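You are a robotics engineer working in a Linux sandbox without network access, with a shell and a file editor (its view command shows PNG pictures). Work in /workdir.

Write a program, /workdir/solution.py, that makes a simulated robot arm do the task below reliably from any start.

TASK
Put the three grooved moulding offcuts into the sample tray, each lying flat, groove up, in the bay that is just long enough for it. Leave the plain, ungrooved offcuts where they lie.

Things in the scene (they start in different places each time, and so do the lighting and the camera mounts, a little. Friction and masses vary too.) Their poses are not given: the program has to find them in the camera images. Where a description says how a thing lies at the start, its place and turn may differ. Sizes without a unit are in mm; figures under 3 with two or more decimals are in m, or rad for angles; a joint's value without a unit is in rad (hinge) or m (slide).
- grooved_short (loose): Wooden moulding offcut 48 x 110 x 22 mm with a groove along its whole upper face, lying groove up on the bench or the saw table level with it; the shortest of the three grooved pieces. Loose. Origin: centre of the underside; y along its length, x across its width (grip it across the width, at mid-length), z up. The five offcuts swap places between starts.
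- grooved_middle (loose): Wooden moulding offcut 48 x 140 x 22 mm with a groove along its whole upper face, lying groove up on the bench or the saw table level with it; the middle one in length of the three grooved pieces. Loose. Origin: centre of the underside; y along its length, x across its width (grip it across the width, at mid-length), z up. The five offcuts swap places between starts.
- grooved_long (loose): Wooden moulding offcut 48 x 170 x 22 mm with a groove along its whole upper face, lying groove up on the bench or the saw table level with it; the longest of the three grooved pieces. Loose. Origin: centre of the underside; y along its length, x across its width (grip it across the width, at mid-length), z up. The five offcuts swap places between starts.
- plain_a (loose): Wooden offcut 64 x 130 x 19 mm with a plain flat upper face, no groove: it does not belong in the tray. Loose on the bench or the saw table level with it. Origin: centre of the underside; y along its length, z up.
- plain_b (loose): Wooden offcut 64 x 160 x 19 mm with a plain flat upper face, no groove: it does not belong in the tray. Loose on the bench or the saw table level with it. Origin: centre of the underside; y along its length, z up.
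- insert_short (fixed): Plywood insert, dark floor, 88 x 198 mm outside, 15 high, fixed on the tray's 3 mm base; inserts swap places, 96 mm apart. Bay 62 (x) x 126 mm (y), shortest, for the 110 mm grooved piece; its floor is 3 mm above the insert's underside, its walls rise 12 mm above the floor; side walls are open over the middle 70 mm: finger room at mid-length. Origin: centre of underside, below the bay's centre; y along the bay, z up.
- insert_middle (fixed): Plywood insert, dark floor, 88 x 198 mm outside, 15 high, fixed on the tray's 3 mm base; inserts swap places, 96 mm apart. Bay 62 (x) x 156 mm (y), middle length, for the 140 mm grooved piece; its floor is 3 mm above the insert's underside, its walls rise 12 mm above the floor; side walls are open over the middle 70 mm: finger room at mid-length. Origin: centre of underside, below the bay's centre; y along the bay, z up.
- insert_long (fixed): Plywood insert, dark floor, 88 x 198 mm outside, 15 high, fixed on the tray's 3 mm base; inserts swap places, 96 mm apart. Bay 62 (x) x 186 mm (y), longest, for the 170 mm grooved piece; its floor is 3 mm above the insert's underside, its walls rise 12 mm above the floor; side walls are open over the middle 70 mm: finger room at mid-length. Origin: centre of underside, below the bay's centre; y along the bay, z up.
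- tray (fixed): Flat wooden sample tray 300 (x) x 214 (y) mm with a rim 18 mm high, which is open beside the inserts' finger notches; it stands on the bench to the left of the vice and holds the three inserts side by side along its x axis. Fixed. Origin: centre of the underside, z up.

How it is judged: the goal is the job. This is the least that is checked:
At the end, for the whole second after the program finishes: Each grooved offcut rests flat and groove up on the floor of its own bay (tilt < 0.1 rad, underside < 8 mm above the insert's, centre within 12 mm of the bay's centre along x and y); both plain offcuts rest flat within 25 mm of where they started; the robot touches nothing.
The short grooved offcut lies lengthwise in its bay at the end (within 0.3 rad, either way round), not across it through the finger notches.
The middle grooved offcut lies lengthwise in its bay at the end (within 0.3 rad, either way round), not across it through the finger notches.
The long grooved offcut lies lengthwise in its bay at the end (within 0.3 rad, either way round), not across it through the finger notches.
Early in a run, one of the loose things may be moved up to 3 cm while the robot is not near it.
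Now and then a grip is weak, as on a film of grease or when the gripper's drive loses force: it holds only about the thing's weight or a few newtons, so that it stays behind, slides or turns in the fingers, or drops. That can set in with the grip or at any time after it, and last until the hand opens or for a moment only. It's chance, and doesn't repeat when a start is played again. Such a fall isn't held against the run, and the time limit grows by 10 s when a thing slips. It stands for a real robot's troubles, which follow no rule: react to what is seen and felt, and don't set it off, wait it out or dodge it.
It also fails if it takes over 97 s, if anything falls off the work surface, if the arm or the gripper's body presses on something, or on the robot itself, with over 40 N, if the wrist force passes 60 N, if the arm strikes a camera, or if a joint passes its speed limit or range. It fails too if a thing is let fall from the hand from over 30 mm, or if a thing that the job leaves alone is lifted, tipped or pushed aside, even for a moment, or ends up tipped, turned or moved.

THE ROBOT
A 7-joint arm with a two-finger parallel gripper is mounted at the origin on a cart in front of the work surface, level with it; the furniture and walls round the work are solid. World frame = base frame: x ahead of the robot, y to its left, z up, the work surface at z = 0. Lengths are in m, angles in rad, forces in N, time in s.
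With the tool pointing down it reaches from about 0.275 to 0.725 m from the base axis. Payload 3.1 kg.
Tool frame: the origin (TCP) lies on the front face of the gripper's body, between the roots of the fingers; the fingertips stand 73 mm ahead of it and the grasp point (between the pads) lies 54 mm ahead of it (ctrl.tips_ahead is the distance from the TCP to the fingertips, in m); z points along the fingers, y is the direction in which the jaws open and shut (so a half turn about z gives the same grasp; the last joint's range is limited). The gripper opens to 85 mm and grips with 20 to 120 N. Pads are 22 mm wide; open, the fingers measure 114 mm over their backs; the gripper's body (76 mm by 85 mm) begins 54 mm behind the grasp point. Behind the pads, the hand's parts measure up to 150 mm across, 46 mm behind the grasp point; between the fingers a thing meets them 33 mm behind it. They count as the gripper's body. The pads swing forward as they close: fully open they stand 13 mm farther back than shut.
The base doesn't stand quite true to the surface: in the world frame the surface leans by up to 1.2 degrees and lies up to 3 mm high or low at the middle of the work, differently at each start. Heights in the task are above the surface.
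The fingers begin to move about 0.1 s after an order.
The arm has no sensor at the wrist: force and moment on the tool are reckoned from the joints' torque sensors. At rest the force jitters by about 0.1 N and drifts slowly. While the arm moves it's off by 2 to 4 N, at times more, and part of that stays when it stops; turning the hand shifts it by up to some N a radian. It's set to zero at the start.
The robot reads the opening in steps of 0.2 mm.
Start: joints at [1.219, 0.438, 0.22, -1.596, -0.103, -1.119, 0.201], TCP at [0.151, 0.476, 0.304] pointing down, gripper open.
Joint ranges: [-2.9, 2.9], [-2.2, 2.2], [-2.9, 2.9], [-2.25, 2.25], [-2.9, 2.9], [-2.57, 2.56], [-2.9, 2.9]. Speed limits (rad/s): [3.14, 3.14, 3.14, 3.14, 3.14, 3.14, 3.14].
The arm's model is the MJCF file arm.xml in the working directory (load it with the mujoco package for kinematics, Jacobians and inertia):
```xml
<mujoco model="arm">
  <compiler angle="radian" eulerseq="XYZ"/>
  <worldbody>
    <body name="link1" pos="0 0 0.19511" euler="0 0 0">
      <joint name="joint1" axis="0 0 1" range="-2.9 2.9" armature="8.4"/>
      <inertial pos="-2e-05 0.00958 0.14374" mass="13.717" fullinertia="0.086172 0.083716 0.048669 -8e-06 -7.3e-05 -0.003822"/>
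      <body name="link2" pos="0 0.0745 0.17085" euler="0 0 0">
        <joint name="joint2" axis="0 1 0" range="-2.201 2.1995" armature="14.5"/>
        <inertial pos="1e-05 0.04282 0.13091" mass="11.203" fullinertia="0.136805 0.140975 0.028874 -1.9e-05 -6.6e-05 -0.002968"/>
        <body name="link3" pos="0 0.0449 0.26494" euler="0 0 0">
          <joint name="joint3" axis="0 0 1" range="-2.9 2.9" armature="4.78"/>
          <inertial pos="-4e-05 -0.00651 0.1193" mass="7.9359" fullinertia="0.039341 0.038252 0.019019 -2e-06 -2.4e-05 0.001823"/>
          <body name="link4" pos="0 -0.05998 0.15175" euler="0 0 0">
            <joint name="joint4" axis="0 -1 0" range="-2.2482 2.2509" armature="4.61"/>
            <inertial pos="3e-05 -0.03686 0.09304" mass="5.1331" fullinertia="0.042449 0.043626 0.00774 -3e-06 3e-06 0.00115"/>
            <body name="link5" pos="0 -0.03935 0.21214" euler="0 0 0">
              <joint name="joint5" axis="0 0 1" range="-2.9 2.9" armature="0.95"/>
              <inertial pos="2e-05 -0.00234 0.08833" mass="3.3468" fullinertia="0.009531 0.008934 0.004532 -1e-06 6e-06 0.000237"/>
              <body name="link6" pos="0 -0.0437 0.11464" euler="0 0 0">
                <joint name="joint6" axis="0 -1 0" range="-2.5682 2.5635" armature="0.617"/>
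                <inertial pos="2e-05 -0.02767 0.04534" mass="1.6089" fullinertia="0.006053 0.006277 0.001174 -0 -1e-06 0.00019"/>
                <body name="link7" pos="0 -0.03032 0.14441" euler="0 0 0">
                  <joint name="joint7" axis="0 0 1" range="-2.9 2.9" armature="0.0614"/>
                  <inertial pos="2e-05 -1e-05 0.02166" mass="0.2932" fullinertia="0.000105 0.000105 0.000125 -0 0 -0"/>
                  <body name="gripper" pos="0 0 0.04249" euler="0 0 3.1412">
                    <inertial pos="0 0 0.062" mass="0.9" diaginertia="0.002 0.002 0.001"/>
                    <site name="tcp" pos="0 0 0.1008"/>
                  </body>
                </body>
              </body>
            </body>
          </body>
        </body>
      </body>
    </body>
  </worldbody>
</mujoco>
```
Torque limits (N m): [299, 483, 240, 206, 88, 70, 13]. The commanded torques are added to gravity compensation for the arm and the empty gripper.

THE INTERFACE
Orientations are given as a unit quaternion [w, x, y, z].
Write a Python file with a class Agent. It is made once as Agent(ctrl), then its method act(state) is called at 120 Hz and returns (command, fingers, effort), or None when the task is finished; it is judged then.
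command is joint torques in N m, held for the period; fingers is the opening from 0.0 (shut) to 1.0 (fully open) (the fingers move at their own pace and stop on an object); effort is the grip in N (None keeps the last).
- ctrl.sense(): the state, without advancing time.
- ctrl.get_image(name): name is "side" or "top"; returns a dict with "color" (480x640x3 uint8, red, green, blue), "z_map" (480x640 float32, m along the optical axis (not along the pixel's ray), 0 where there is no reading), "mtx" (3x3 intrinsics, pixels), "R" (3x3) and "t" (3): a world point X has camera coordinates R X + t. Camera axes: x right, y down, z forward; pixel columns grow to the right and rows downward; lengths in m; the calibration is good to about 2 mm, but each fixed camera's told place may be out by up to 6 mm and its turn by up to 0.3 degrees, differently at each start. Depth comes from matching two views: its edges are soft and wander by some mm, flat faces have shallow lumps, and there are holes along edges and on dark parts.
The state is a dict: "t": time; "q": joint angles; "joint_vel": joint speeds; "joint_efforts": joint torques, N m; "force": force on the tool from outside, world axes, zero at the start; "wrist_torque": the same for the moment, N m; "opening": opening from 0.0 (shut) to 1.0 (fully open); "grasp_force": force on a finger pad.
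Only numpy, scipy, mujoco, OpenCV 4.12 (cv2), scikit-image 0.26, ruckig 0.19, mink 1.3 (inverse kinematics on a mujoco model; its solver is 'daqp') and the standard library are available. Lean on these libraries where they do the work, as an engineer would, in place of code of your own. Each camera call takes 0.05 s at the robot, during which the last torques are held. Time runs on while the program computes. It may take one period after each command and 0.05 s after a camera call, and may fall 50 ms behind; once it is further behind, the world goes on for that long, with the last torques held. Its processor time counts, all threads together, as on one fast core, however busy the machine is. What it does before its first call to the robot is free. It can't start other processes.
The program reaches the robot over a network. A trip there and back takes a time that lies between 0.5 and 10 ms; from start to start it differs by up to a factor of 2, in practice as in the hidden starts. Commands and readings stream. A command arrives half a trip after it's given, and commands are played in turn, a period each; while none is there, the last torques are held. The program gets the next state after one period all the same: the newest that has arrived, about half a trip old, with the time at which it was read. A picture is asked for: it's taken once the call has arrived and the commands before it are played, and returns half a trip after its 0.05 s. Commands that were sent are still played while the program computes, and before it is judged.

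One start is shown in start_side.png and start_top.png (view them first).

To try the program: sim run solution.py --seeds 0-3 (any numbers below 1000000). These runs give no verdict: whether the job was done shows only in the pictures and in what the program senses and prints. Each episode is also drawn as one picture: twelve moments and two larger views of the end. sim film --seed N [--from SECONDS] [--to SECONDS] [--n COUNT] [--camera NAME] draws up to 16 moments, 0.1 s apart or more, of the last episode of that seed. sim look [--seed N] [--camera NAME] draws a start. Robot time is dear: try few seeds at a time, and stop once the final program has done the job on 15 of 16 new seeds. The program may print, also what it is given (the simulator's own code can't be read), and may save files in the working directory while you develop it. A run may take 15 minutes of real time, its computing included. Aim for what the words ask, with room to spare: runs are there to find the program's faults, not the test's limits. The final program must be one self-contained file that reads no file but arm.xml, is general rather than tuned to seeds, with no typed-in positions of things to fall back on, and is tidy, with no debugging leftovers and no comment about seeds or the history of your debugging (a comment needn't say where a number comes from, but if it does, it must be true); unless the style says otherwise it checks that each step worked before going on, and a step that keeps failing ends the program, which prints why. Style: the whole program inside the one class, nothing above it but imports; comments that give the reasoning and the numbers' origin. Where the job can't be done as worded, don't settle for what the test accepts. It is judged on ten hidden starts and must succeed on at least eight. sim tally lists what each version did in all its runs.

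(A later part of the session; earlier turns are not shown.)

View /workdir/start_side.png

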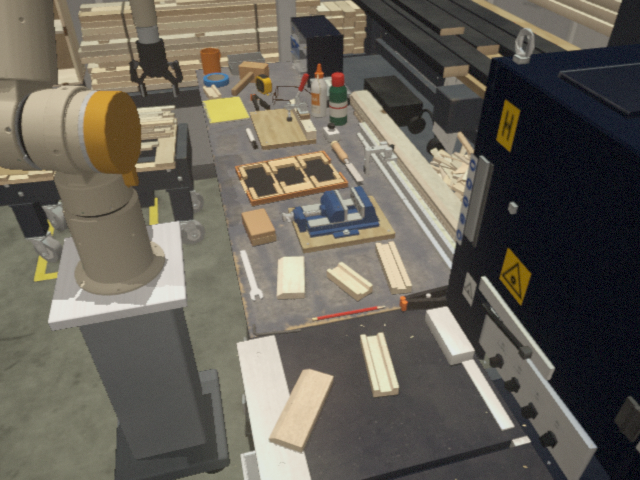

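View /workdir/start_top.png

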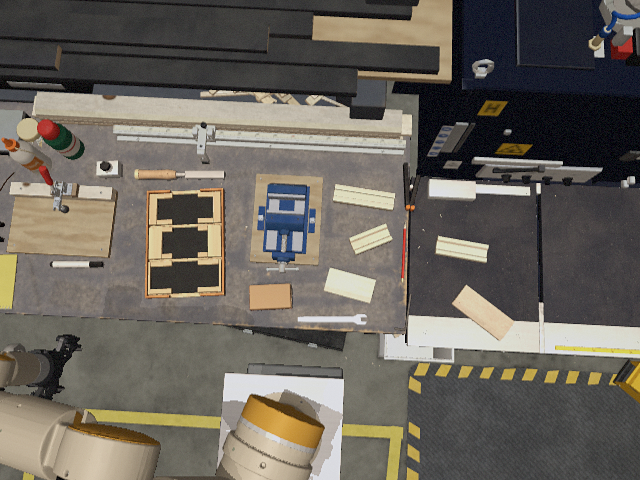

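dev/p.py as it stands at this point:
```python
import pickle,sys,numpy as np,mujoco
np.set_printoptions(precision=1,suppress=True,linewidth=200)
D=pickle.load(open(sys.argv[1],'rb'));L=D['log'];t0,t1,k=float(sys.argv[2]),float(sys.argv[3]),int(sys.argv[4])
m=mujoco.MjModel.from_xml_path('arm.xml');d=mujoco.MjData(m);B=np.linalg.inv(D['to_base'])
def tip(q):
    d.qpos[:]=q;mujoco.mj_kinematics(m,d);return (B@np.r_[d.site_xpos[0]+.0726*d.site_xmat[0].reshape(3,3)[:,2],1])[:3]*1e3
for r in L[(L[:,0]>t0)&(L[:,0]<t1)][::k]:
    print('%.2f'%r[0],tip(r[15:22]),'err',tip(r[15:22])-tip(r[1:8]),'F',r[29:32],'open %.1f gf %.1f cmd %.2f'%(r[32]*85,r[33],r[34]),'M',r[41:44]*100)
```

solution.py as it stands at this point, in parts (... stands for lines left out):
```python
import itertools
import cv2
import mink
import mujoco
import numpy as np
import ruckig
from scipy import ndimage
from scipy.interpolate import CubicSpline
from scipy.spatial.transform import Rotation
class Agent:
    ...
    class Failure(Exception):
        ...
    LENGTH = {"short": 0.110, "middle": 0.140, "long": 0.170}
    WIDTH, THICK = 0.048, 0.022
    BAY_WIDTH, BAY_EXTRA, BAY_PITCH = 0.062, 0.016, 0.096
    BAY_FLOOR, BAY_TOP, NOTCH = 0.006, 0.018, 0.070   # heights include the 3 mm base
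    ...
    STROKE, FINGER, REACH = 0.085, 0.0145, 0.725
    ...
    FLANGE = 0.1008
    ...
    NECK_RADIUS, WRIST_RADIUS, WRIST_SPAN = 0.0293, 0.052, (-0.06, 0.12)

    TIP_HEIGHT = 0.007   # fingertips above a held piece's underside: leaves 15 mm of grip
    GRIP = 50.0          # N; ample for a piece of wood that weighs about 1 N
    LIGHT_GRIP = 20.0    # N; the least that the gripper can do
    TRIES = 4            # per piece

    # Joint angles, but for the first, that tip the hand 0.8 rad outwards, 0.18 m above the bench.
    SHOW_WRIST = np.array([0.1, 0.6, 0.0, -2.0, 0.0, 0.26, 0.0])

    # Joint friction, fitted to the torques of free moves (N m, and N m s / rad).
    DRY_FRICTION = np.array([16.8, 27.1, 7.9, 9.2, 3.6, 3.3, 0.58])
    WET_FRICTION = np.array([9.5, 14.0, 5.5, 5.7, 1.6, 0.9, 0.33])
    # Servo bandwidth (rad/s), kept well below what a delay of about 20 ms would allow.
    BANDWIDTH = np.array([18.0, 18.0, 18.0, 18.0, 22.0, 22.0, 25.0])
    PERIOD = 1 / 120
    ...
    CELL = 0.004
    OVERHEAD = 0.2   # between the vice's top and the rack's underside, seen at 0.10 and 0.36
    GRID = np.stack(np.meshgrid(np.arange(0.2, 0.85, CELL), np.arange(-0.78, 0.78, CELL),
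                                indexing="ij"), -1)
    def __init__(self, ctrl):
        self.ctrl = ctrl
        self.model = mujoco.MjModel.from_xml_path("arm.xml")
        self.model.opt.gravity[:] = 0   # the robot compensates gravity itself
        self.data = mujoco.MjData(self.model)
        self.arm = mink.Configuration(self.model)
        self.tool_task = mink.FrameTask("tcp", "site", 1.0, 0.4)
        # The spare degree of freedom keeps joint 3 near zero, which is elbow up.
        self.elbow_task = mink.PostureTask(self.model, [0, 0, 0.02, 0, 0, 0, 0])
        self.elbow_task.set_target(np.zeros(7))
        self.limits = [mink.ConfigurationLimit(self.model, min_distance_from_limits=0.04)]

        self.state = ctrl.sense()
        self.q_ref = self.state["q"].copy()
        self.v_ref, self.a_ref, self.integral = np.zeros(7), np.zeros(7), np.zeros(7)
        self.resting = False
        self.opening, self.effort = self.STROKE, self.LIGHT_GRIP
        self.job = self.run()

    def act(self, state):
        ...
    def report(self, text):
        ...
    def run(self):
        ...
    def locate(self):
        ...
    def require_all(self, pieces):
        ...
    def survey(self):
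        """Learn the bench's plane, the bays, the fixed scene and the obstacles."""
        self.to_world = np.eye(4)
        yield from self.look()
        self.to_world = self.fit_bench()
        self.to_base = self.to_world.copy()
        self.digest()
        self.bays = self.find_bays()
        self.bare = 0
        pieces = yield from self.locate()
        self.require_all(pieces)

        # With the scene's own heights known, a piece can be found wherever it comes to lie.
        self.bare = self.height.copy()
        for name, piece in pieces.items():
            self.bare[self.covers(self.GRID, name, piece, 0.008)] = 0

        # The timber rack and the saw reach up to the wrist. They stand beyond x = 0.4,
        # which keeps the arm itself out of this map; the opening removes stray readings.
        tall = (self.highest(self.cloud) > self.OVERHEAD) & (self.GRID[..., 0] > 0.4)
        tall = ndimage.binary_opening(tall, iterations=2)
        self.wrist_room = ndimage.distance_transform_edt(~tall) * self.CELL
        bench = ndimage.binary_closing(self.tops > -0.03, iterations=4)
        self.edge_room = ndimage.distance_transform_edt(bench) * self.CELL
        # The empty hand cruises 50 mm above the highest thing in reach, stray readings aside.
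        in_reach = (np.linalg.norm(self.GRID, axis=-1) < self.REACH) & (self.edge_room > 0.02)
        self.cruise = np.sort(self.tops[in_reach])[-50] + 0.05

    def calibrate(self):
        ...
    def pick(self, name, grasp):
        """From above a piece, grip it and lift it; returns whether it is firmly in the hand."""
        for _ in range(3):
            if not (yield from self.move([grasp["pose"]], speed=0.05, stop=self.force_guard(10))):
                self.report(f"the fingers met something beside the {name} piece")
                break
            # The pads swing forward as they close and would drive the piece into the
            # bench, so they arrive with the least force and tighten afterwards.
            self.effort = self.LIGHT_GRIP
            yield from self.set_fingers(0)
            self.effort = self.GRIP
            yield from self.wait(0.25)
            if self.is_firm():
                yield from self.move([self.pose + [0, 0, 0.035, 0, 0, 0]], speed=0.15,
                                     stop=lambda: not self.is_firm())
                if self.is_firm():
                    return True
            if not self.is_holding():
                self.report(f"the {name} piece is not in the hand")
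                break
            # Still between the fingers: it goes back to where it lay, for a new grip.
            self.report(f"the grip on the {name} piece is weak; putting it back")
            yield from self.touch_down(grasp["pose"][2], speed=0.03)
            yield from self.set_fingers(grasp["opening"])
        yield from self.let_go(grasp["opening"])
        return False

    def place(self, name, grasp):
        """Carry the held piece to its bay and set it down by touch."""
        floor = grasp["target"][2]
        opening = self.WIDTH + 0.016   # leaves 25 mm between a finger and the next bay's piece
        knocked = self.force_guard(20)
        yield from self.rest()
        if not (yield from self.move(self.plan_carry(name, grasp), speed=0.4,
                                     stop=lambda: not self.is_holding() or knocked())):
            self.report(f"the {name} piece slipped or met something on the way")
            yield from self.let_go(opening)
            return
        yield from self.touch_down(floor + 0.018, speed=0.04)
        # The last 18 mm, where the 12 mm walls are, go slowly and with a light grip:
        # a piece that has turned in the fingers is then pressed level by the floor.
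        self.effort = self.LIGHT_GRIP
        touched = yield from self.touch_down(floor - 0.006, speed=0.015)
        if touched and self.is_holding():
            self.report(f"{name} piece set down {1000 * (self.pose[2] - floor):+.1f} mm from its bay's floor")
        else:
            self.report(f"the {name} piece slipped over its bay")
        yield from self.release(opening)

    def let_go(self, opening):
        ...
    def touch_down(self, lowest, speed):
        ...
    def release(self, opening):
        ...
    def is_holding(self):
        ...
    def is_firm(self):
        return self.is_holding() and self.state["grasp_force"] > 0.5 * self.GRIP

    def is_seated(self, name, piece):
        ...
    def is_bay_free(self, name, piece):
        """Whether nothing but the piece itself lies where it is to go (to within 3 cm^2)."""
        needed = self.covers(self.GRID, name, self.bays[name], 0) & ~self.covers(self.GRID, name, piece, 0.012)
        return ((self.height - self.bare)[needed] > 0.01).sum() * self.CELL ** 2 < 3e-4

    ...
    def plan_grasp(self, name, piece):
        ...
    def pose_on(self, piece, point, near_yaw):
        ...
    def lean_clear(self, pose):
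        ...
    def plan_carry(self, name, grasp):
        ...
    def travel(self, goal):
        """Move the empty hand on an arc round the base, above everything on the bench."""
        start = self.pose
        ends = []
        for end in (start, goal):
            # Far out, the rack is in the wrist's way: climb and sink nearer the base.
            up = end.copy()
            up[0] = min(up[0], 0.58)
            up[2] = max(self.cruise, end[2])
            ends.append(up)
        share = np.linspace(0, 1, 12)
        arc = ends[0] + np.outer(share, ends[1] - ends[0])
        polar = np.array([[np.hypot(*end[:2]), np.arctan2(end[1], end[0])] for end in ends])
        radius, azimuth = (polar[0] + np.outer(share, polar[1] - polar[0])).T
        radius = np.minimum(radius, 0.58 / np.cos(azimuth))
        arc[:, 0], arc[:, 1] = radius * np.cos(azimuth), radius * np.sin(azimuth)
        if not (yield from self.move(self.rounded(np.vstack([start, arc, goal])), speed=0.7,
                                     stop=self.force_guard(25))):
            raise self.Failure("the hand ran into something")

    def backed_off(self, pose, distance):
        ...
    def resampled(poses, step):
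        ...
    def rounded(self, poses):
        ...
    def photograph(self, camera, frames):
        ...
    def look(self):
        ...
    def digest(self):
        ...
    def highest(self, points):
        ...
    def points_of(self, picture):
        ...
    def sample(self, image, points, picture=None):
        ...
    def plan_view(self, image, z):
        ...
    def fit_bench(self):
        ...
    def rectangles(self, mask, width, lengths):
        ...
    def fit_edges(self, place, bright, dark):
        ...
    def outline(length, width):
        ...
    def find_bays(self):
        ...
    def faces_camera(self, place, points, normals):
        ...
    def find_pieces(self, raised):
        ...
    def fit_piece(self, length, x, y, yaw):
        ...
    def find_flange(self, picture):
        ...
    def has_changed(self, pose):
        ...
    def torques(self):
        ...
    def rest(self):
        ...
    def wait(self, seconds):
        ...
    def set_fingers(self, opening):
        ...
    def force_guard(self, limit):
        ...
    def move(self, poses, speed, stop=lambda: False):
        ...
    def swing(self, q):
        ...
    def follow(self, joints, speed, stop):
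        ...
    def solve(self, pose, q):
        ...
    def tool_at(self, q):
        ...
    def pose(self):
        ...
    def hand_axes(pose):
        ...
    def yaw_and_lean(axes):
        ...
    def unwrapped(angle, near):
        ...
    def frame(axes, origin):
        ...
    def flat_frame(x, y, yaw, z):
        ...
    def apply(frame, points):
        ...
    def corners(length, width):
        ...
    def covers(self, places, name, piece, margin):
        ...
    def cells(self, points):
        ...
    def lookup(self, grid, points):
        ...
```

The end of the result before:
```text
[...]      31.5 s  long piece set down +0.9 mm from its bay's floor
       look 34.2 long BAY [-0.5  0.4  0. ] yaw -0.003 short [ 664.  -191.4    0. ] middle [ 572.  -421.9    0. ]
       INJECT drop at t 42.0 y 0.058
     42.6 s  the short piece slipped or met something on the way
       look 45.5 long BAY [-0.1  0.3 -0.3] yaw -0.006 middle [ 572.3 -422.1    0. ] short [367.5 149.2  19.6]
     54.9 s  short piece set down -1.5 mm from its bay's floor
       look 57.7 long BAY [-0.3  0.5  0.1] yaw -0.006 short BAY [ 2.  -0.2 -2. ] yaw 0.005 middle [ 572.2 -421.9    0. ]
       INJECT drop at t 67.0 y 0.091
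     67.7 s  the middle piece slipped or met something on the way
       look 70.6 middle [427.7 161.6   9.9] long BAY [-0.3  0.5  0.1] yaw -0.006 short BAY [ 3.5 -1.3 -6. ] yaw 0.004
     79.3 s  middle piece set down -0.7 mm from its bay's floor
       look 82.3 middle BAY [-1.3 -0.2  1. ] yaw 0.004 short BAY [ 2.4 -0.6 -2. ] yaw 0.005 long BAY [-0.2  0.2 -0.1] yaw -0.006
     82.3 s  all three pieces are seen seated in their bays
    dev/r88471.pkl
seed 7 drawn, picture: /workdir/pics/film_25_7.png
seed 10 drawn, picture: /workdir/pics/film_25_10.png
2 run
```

```bash
cd /workdir; python3 - <<'E'
import pickle,numpy as np
from scipy.ndimage import uniform_filter1d as u, maximum_filter1d as mx
for f in ('r98485','r88471'):
    L=pickle.load(open(f'dev/{f}.pkl','rb'))['log'];F=np.linalg.norm(u(L[:,29:32],5,axis=0),axis=1)
    print(f,[(round(float(L[i,0]),2),round(float(F[i]))) for i in np.where((F==mx(F,60))&(F>14))[0]])
E
python3 dev/p.py dev/r98485.pkl 22.0 27 12 | cut -c1-150
```

```text
r98485 [(13.46, 27), (23.26, 38), (26.47, 22)]
r88471 [(26.87, 43), (31.42, 19)]
22.01 [417.6 120.9  30. ] err [ 0.1  0.2 -0. ] F [0.2 0.7 0.2] open 53.0 gf 0.0 cmd 0.62 M [ 4.7 -2.3 -3.2]
22.11 [417.7 120.9  25. ] err [0.2 0.2 0. ] F [ 0.2  0.9 -0.1] open 53.0 gf 0.0 cmd 0.62 M [ 5.3 -1.9 -3.8]
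22.21 [417.7 120.9  20. ] err [0.2 0.2 0. ] F [-0.6  1.3 -0.3] open 53.0 gf 0.0 cmd 0.62 M [10.5  8.  -2.6]
22.31 [417.8 120.9  15.1] err [0.3 0.2 0. ] F [-0.4  0.6  0.3] open 53.0 gf 0.0 cmd 0.62 M [ 6.4  9.5 -1.4]
22.41 [417.8 120.9  10.1] err [0.3 0.2 0. ] F [0.3 0.6 0.9] open 53.0 gf 0.1 cmd 0.62 M [ 8.   1.  -1.9]
22.51 [418.8 121.8   7.2] err [ 1.2  1.  -0. ] F [ 1.9  4.9 -1.2] open 53.1 gf 1.7 cmd 0.62 M [ 90.  -31.8  13.1]
22.61 [418.8 121.5   7.3] err [1.2 0.8 0.3] F [ 2.1  7.2 -1.8] open 53.1 gf 3.0 cmd 0.62 M [141.4 -30.7  20.6]
22.71 [418.7 121.6   7.2] err [1.2 0.8 0.2] F [ 2.4  7.4 -1.7] open 53.1 gf 3.0 cmd 0.00 M [144.8 -32.7  19.4]
22.81 [418.7 120.8   7.6] err [1.2 0.  0.6] F [0.7 2.2 8.2] open 47.3 gf 19.9 cmd 0.00 M [ 46.6 -25.1  -1.8]
22.91 [418.6 120.6   7.6] err [ 1.  -0.2  0.6] F [ 0.4  1.7 11.3] open 47.3 gf 20.1 cmd 0.00 M [ 30.4 -16.1  -2.1]
23.01 [418.6 120.6   7.8] err [ 1.1 -0.1  0.8] F [-1.4  1.9 14. ] open 46.4 gf 49.0 cmd 0.00 M [40.8 19.2 -5.5]
23.11 [418.5 120.6   7.7] err [ 1.  -0.2  0.7] F [-3.5  3.7 31.4] open 46.4 gf 50.7 cmd 0.00 M [80.3 58.  -5.2]
23.21 [418.6 120.5   7.7] err [ 1.  -0.2  0.7] F [-4.4  4.3 36.4] open 46.4 gf 51.3 cmd 0.00 M [92.8 71.7 -4.8]
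23.31 [418.6 120.6   7.7] err [ 1.  -0.2  0.5] F [-1.6  4.7 34.6] open 46.4 gf 51.0 cmd 0.00 M [103.9  14.1  -7.4]
23.41 [414.7 119.4  10. ] err [-2.8 -1.4 -2.3] F [-3.3  0.8 -4.1] open 46.4 gf 51.0 cmd 0.00 M [ 8.8 35.2 -1.3]
23.51 [415.7 120.1  24.3] err [-1.8 -0.6 -1. ] F [  2.4   0.3 -10.5] open 46.2 gf 52.1 cmd 0.00 M [ 24.4 -59.6  29.8]
23.61 [415.4 120.7  36.6] err [-2.1 -0.1 -1.2] F [  2.1   2.4 -11. ] open 46.2 gf 53.0 cmd 0.00 M [ 84.8 -45.8  12.3]
23.71 [415.8 121.4  40.5] err [-1.7  0.7 -1.4] F [  2.7   6.4 -10.1] open 46.2 gf 52.7 cmd 0.00 M [168.  -45.9  16.2]
23.81 [416.3 121.6  40.8] err [-1.2  0.8 -1.2] F [  2.7   5.  -11.4] open 46.2 gf 52.7 cmd 0.00 M [149.2 -38.   13.7]
23.91 [416.4 121.4  41.2] err [-1.1  0.6 -1. ] F [  1.4   4.5 -11.1] open 46.2 gf 53.1 cmd 0.00 M [117.6 -58.2  20.5]
24.01 [416.7 120.9  44.6] err [-0.9  0.1 -0.3] F [  1.2   3.1 -11.9] open 46.0 gf 52.8 cmd 0.00 M [113.6 -46.   25.2]
24.11 [418.2 121.8  50.3] err [-0.6 -0.6  0.2] F [ -0.9   4.9 -10.2] open 46.0 gf 52.6 cmd 0.00 M [139.5  11.2  11.8]
24.21 [421.9 126.2  53.3] err [-0.9 -1.9  0.3] F [-2.5  3.9 -4.3] open 46.0 gf 53.3 cmd 0.00 M [117.9  20.8   2. ]
24.31 [430.9 138.1  53. ] err [-0.1 -1.5  0.4] F [-0.6 -0.1  0.3] open 46.0 gf 53.6 cmd 0.00 M [ 3.5 17.4  2.6]
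24.41 [442.  153.8  53.2] err [ 0.1 -1.   0.6] F [-0.2 -1.  -2.2] open 46.0 gf 53.6 cmd 0.00 M [-21.   -3.    4.7]
24.51 [455.1 172.3  52.9] err [ 0.1 -0.8  0.3] F [-1.1 -1.8 -0.7] open 46.0 gf 53.6 cmd 0.00 M [-21.   11.5  10.5]
24.61 [470.3 193.8  52.8] err [ 0.1 -0.6  0.2] F [-1.7  0.1 -0.8] open 46.0 gf 53.6 cmd 0.00 M [ 1.4 21.6  4.2]
24.71 [488.3 219.2  52.7] err [ 0.1 -0.4  0.1] F [-1.3 -1.9  0.6] open 46.0 gf 53.6 cmd 0.00 M [-11.1  16.8   7.7]
24.81 [508.5 247.8  52.6] err [ 0.1 -0.1  0. ] F [-0.6  0.  -0. ] open 46.0 gf 53.6 cmd 0.00 M [-0.1 11.7  3.3]
24.91 [528.9 276.6  52.5] err [-0.1  0.  -0.1] F [ 1.5 -0.3  0.1] open 46.0 gf 53.6 cmd 0.00 M [  0.  -12.6  -6.4]
25.01 [547.8 303.3  52.4] err [-0.1  0.4 -0.2] F [ 0.1 -0.3  0.1] open 46.0 gf 53.6 cmd 0.00 M [-4.6  7.7  8.8]
25.11 [561.8 323.2  52.5] err [-0.3  0.4 -0.1] F [-0.4  0.6  0.3] open 46.0 gf 53.6 cmd 0.00 M [ 9.9 12.4  7.4]
25.21 [570.3 334.8  52.7] err [-0.1  0.3  0.1] F [ 0.1  1.3 -0.2] open 46.0 gf 53.6 cmd 0.00 M [13.2  7.3  4.3]
25.31 [573.2 339.1  52.8] err [-0.3  0.4  0.2] F [-0.2  1.1  0.6] open 46.0 gf 53.6 cmd 0.00 M [14.1  8.7 -1.4]
25.41 [573.8 338.8  53.1] err [ 0.1 -0.2  0.5] F [-0.2  0.2  1. ] open 46.0 gf 53.6 cmd 0.00 M [10.8  9.6 -2. ]
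25.51 [573.6 339.1  53. ] err [-0.1  0.1  0.5] F [-0.5  0.6  1.4] open 46.0 gf 53.6 cmd 0.00 M [13.9 14.4 -0.6]
25.61 [573.3 338.5  50.8] err [-0.4 -0.4  0.2] F [-0.  -0.4  1.7] open 46.0 gf 53.6 cmd 0.00 M [ 3.4 10.2  0.7]
25.71 [573.3 338.9  46.4] err [-0.3 -0.1 -0.3] F [-0.1  0.1  0.6] open 46.0 gf 53.6 cmd 0.00 M [ 5.7  7.7 -1.4]
25.81 [574.2 339.2  43. ] err [0.5 0.2 0.3] F [-0.3  0.2  0.4] open 46.0 gf 53.6 cmd 0.00 M [5.3 6.3 1.7]
25.91 [573.9 339.1  38.7] err [0.2 0.1 0.1] F [-0.2  0.3 -0.1] open 46.0 gf 53.6 cmd 0.00 M [ 6.3  5.3 -0.5]
26.01 [573.9 339.3  34.8] err [0.3 0.3 0.1] F [-0.9  2.1  3.3] open 46.0 gf 54.0 cmd 0.00 M [33.2 18.9  1.7]
26.11 [574.  340.5  32.4] err [0.4 1.6 0.6] F [-2.7  6.4 10.5] open 46.0 gf 54.8 cmd 0.00 M [89.8 61.8 -3.4]
26.21 [574.3 340.2  32.9] err [0.6 1.2 1.1] F [-5.   5.9  9.7] open 46.0 gf 54.7 cmd 0.00 M [ 86.4 108.4 -14.8]
26.31 [574.1 340.3  32.6] err [0.5 1.3 1.1] F [-3.6  7.3 11.2] open 46.0 gf 54.8 cmd 0.00 M [108.   73.2  -3.3]
26.41 [574.2 341.   31.1] err [0.6 2.  0.8] F [-3.4 10.8 16.2] open 46.0 gf 55.3 cmd 0.00 M [168.7  65.6  -4.1]
26.51 [574.4 341.1  30.2] err [0.8 2.2 0.6] F [-3.1 11.9 16.2] open 46.0 gf 55.4 cmd 0.00 M [178.2  57.4  -1.9]
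26.61 [574.6 340.4  30.2] err [0.9 1.4 0.6] F [-2.1 11.5 16.4] open 46.0 gf 55.5 cmd 0.75 M [182.2  37.4  -0.7]
26.71 [573.3 337.7  28.5] err [-0.4 -1.3 -1.1] F [-0.4  0.6 -1.1] open 55.6 gf 0.0 cmd 0.75 M [ 5.1  2.8 -3.1]
26.81 [573.8 338.2  29.2] err [ 0.2 -0.7 -0.4] F [ 0.2  1.4 -0. ] open 64.0 gf 0.0 cmd 0.75 M [ 7.3 -6.7 -5. ]
26.91 [573.4 337.9  28.7] err [-0.2 -1.  -0.9] F [ 0.3  0.6 -0.6] open 64.0 gf 0.0 cmd 0.75 M [ 2.2 -3.2 -4.7]
```

```bash
cd /workdir; python3 - <<'E'
s=open('solution.py').read()
def rep(a,b):
    global s
    assert s.count(a)==1,a
    s=s.replace(a,b)
rep('''so they arrive with the least force and tighten afterwards.
            self.effort = self.LIGHT_GRIP
            yield from self.set_fingers(0)
            self.effort = self.GRIP
            yield from self.wait(0.25)
            if self.is_firm():
                yield from self.move([self.pose + [0, 0, 0.035, 0, 0, 0]], speed=0.15,
                                     stop=lambda: not self.is_firm())
''','''so they close with the least force and tighten once it is 4 mm up.
            self.effort = self.LIGHT_GRIP
            yield from self.set_fingers(0)
            for rise in (0.004, 0.031):
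                if not self.is_firm():
                    break
                yield from self.move([self.pose + [0, 0, rise, 0, 0, 0]], speed=0.15,
                                     stop=lambda: not self.is_firm())
                self.effort = self.GRIP
            else:
''')
rep('''            for rise in (0.004, 0.031):
                if not self.is_firm():
                    break
                yield from self.move([self.pose + [0, 0, rise, 0, 0, 0]], speed=0.15,
                                     stop=lambda: not self.is_firm())
                self.effort = self.GRIP
            else:
                if self.is_firm():
                    return True
''','''            if (yield from self.lift(0.004)):
                self.effort = self.GRIP
                if (yield from self.lift(0.031)):
                    return True
''')
rep('''    def place(self''','''    def lift(self, rise):
        """Raise the hand for as long as the grip stays firm; returns whether it did."""
        if self.is_firm():
            yield from self.move([self.pose + [0, 0, rise, 0, 0, 0]], speed=0.15,
                                 stop=lambda: not self.is_firm())
        return self.is_firm()

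    def place(self''')
rep('''        # The last 18 mm, where the 12 mm walls are, go slowly and with a light grip:
        # a piece that has turned in the fingers is then pressed level by the floor.
        self.effort = self.LIGHT_GRIP
''','''        # The last 18 mm go slowly, because the arm is stiff and meets the floor there.
        # A piece that is caught on a wall is let go on it, and found by the next look.
''')
rep('''        return self.is_holding() and self.state["grasp_force"] > 0.5 * self.GRIP''','''        """A failing drive leaves 4 to 8 N, a sound one at least the light grip's 20 N."""
        return self.is_holding() and self.state["grasp_force"] > 12''')
rep('''        needed = self.covers(self.GRID, name, self.bays[name], 0) & ~self.covers(self.GRID, name, piece, 0.012)
''','''        needed = (self.covers(self.GRID, name, self.bays[name], 0)
                  & ~self.covers(self.GRID, name, piece, 0.012))
''')
rep('''        self.job = self.run()
''','''        self.job = self.run()
''')
rep('''        self.to_world = np.eye(4)
''','''        # Bench frame to the world as the camera tells it, and to the robot's true base.
        self.to_world = self.to_base = np.eye(4)
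''')
rep("self.to_world = self.fit_bench()\n        self.to_base = self.to_world.copy()","self.to_world = self.to_base = self.fit_bench()")
rep("        self.bare = 0\n","        self.bare = 0   # the scene's heights without the grooved pieces, not known yet\n")
rep('''        # The timber rack and the saw reach up to the wrist. They stand beyond x = 0.4,
        # which keeps the arm itself out of this map; the opening removes stray readings.''','''        # The timber rack and the saw reach up to the wrist. The arm itself, short of
        # x = 0.4 at the start, is left out; the opening removes stray readings.''')
rep('''        ends = []
        for end in (start, goal):
            # Far out, the rack is in the wrist's way: climb and sink nearer the base.
            up = end.copy()
            up[0] = min(up[0], 0.58)
''','''        ends = []
        for end in (start, goal):
            # Far out, the rack is in the wrist's way: climb and sink nearer the base.
            up = end.copy()
            up[0] = min(up[0], self.CRUISE_X)
''')
rep("0.58 / np.cos(azimuth)","self.CRUISE_X / np.cos(azimuth)")
rep('''    # Joint angles, but''','''    # The rack's front was seen at x = 0.70 to 0.75; this leaves room for the wrist in cruising.
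    CRUISE_X = 0.58
    # Joint angles, but''')
open('solution.py','w').write(s)
E
sed -n 300,420p solution.py; sim run solution.py --seeds 100-107
```

```text

    def is_bay_free(self, name, piece):
        """Whether nothing but the piece itself lies where it is to go (to within 3 cm^2)."""
        needed = (self.covers(self.GRID, name, self.bays[name], 0)
                  & ~self.covers(self.GRID, name, piece, 0.012))
        return ((self.height - self.bare)[needed] > 0.01).sum() * self.CELL ** 2 < 3e-4

    # ------------------------------------------------------------------ planning

    def plan_grasp(self, name, piece):
        """Where and how wide to grip, and the hand's pose in the bay; None if there is no way."""
        local = self.apply(np.linalg.inv(piece), self.cloud)
        local = local[(abs(local[:, :2]) < 0.09).all(1)]
        best = None
        # The 22 mm pads still enter the bay's 70 mm notch when 16 mm off the middle.
        # A shallow grip is the last resort, for a piece that lies against the tray's walls.
        for along, tip in itertools.product((0, 0.008, -0.008, 0.016, -0.016), (self.TIP_HEIGHT, 0.014)):
            beside = local[(abs(local[:, 0] - along) < 0.015) & (local[:, 2] > tip + 0.002), 1]
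            gaps = []
            for side in (1, -1):
                # The piece's own soft edge fills the first 7 mm; five readings make an obstacle.
                gap = side * beside - self.WIDTH / 2
                gaps.append(min(np.sort(np.r_[gap[gap > 0.007], np.ones(5)])[4], 0.032))
            room = min(gaps) - 0.25 * abs(along) - 2 * (tip - self.TIP_HEIGHT)
            if best is None or room > best[0]:
                best = room, along, tip, np.array(gaps)
        room, along, tip, gaps = best
        if gaps.min() < 0.011:
            return None
        play = np.clip((gaps - self.FINGER) / 2, 0.0025, 0.009)   # each finger centred in its gap

        pose = self.pose_on(piece, [along, (play[0] - play[1]) / 2, tip], self.pose[3])
        pose = self.lean_clear(pose)
        if pose is None:
            return None
        # The closing pads square the piece in the hand, except for its pitch about the
        # jaws' axis; that pitch and the grip's place along the piece must be kept in the bay.
        in_piece = piece[:3, :3].T @ self.hand_axes(pose)
        pitch = Rotation.from_rotvec([0, np.arctan2(-in_piece[0, 2], -in_piece[2, 2]), 0]).as_matrix()
        pose[2] += 0.02 * abs(in_piece[1, 2])   # a rolled hand carries one fingertip lower
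        options = []
        for half_turn in (np.eye(4), np.diag([-1.0, -1, 1, 1])):
            bay = self.bays[name] @ half_turn
            heading = np.sign(in_piece[0, 0])
            axes = bay[:3, :3] @ pitch @ np.diag([heading, heading, 1])
            tips = self.apply(bay, np.array([along, 0, tip]))
            target = np.r_[tips, self.yaw_and_lean(axes)]
            azimuth = np.arctan2(tips[1], tips[0])
            target[3] = self.unwrapped(target[3], azimuth)
            if abs(target[3] - azimuth) < 2.6:   # joint 7 turns by about yaw - azimuth
                options.append(target)
        target = min(options, key=lambda option: abs(option[3] - pose[3]))
        return {"pose": pose, "target": target, "opening": self.WIDTH + play.sum(),
                "room": room, "piece": piece, "tip": tip}

    def pose_on(self, piece, point, near_yaw):
        """The hand square on a piece, the way round that is nearer and that joint 7 allows."""
        pose = np.r_[self.apply(piece, np.array(point)), self.yaw_and_lean(piece[:3, :3])]
        yaws = pose[3] + np.pi * np.arange(-2, 3)
        yaws = yaws[abs(yaws - np.arctan2(pose[1], pose[0])) < 2.6]
        pose[3] = yaws[np.argmin(abs(yaws - near_yaw))]
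        return pose

    def lean_clear(self, pose):
        """Tip the hand in or out, as little as will reach the pose and clear the rack by 15 mm."""
        out = pose[:2] / np.linalg.norm(pose[:2])
        for lean in sorted(np.arange(-10, 20) * 0.02, key=abs):
            leaned = pose + np.r_[0, 0, 0, 0, lean * out[1], -lean * out[0]]
            raised = leaned + [0, 0, 0.06, 0, 0, 0]
            q = self.solve(raised, self.q_ref)
            if q is None or not 0.45 < abs(q[3]) < 2.2:   # the elbow: neither straight nor at its stop
                continue
            wrist = self.arm.get_transform_frame_to_world("link6", "body").as_matrix()
            housing = self.apply(np.linalg.inv(self.to_base) @ wrist,
                                 np.outer(np.linspace(*self.WRIST_SPAN, 10), [0, 1, 0]))
            if self.lookup(self.wrist_room, housing).min() > self.WRIST_RADIUS + 0.015:
                return leaned
        return None

    def plan_carry(self, name, grasp):
        """The lowest way to the bay, so that a piece that slips falls little and stays upright.

        Lanes at several distances from the robot are tried. Each is flown 20 mm above
        whatever passes under the piece or the fingers.
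        """
        start, goal = self.pose, grasp["target"]
        tops = ndimage.grey_dilation(np.where(self.covers(self.GRID, name, grasp["piece"], 0.008),
                                              0, self.tops), size=3)
        # Points in the piece's plane, as complex numbers: five lines along the piece, 10 mm
        # longer at both ends. The outer two cover the fingers, the next two its edges.
        half = self.LENGTH[name] / 2 + 0.01
        across = np.array([-0.04, -0.02, 0, 0.02, 0.04])
        outline = np.outer([0.15, 1, 1, 1, 0.15], np.linspace(-half, half, 15)) + 1j * across[:, None]
        best = None
        for lane, enter, leave in itertools.product([None, *np.arange(0.35, 0.6, 0.015)],
                                                    (0.05, 0.2, 0.35, 0.5), (0.7, 0.9)):
            corners = start + np.outer([0, enter, leave, 1], goal - start)
            if lane is not None:
                corners[1:3, 0] = lane
            corners[1:3, 3:] = goal[3:]   # the piece is turned before it enters the lane
            path = self.rounded(corners)
            under = (path[:, :2] @ [1, 1j])[:, None, None] + np.exp(1j * path[:, 3, None, None]) * outline
            below = self.lookup(tops, np.stack([under.real, under.imag], -1)).max(2)
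            length = np.linalg.norm(np.diff(path[:, :2], axis=0), axis=1).sum()
            # A fall onto a thing may disturb it, one onto its edge may roll the piece over,
            # and one within 60 mm of the bench's edge may lose it.
            over_things = np.mean(below[:, 2] > 0.012)
            over_edges = np.mean(abs(below[:, 1] - below[:, 3]) > 0.025)
            near_edge = max(0, 0.06 - self.lookup(self.edge_room, path).min())
            cost = below.max() + near_edge + 0.04 * length * (1 + over_things + 4 * over_edges)
            if best is None or cost < best[0]:
                best = cost, below.max(), path
        _, height, path = best
        path[:, 2] = max(height + grasp["tip"] + 0.02, start[2], goal[2] + 0.03)
        return path

    def travel(self, goal):
        """Move the empty hand on an arc round the base, above everything on the bench."""
        start = self.pose
        ends = []
        for end in (start, goal):
seed 100: ran (54.43 s, 2.19 s of it while the program computed)
  peaks (forces smoothed over 0.04 s; joint_speed as a share of its limit): {'wrist_N': 8.38, 'joint_speed': 0.48}
  printed:
      7.5 s  camera error at the wrist (mm): [[2.3, 7.8, -2.4], [2.6, 9.2, -0.9]]
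     20.0 s  long piece set down -0.5 mm from its bay's floor
     35.4 s  middle piece set down -1.2 mm from its bay's floor
     49.7 s  short piece set down -0.3 mm from its bay's floor
     52.5 s  all three pieces are seen seated in their bays
seed 101: ran (55.11 s, 2.23 s of it while the program computed)
  peaks (forces smoothed over 0.04 s; joint_speed as a share of its limit): {'wrist_N': 12.91, 'joint_speed': 0.48}
  printed:
      7.7 s  camera error at the wrist (mm): [[-2.1, 0.8, 3.3], [-0.4, 2.0, -2.7]]
     20.3 s  long piece set down +3.8 mm from its bay's floor
     36.4 s  middle piece set down +3.4 mm from its bay's floor
     50.1 s  short piece set down +2.3 mm from its bay's floor
     53.1 s  all three pieces are seen seated in their bays
seed 102: ran (56.71 s, 2.88 s of it while the program computed)
  peaks (forces smoothed over 0.04 s; joint_speed as a share of its limit): {'wrist_N': 10.95, 'joint_speed': 0.48}
  printed:
      8.0 s  camera error at the wrist (mm): [[-6.8, -4.0, -2.7], [-6.5, -4.4, -2.6]]
     21.2 s  long piece set down -0.5 mm from its bay's floor
     37.5 s  short piece set down -0.5 mm from its bay's floor
     51.6 s  middle piece set down -0.2 mm from its bay's floor
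     54.6 s  all three pieces are seen seated in their bays
seed 103: ran (55.89 s, 2.29 s of it while the program computed)
  peaks (forces smoothed over 0.04 s; joint_speed as a share of its limit): {'wrist_N': 6.7, 'joint_speed': 0.48}
  printed:
      7.7 s  camera error at the wrist (mm): [[-2.3, -10.4, 7.6], [-1.8, -12.7, 5.2]]
     20.6 s  middle piece set down -0.5 mm from its bay's floor
     34.9 s  the short piece slipped over its bay
     42.8 s  the grip on the long piece is weak; putting it back
     51.0 s  long piece set down +0.2 mm from its bay's floor
     54.0 s  all three pieces are seen seated in their bays
seed 104: ran (57.04 s, 2.46 s of it while the program computed)
  peaks (forces smoothed over 0.04 s; joint_speed as a share of its limit): {'wrist_N': 9.28, 'joint_speed': 0.48}
  printed:
      7.7 s  camera error at the wrist (mm): [[6.2, -2.1, -0.7], [6.3, -1.1, 4.2]]
     19.7 s  middle piece set down -1.0 mm from its bay's floor
     34.8 s  short piece set down -0.2 mm from its bay's floor
     42.9 s  the grip on the long piece is weak; putting it back
     51.0 s  long piece set down -1.6 mm from its bay's floor
     54.9 s  all three pieces are seen seated in their bays
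seed 105: ran (56.01 s, 2.19 s of it while the program computed)
  peaks (forces smoothed over 0.04 s; joint_speed as a share of its limit): {'wrist_N': 10.16, 'joint_speed': 0.48}
  printed:
      7.6 s  camera error at the wrist (mm): [[-4.5, -8.6, 1.6], [-6.7, -7.7, -3.7]]
     20.7 s  short piece set down +0.7 mm from its bay's floor
     37.0 s  middle piece set down +0.8 mm from its bay's floor
     51.2 s  long piece set down +0.8 mm from its bay's floor
     54.1 s  all three pieces are seen seated in their bays
seed 106: ran (55.12 s, 2.39 s of it while the program computed)
  peaks (forces smoothed over 0.04 s; joint_speed as a share of its limit): {'wrist_N': 10.96, 'joint_speed': 0.48}
  printed:
      7.7 s  camera error at the wrist (mm): [[3.5, 3.1, -2.3], [0.5, 3.9, 2.8]]
     20.8 s  short piece set down -3.7 mm from its bay's floor
     35.8 s  middle piece set down -2.6 mm from its bay's floor
     50.5 s  long piece set down -2.2 mm from its bay's floor
     53.2 s  all three pieces are seen seated in their bays
seed 107: ran (52.68 s, 2.17 s of it while the program computed)
  peaks (forces smoothed over 0.04 s; joint_speed as a share of its limit): {'wrist_N': 10.93, 'joint_speed': 0.48}
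  printed:
      7.7 s  camera error at the wrist (mm): [[-0.4, 3.8, -2.7], [-2.2, 4.1, 5.9]]
     19.6 s  long piece set down -1.0 mm from its bay's floor
     33.7 s  short piece set down -1.0 mm from its bay's floor
     47.8 s  middle piece set down +1.5 mm from its bay's floor
     50.8 s  all three pieces are seen seated in their bays
seed 100 drawn, picture: /workdir/pics/film_33_100.png
seed 101 drawn, picture: /workdir/pics/film_33_101.png
seed 102 drawn, picture: /workdir/pics/film_33_102.png
seed 103 drawn, picture: /workdir/pics/film_33_103.png
seed 104 drawn, picture: /workdir/pics/film_33_104.png
seed 105 drawn, picture: /workdir/pics/film_33_105.png
seed 106 drawn, picture: /workdir/pics/film_33_106.png
seed 107 drawn, picture: /workdir/pics/film_33_107.png
8 run
```

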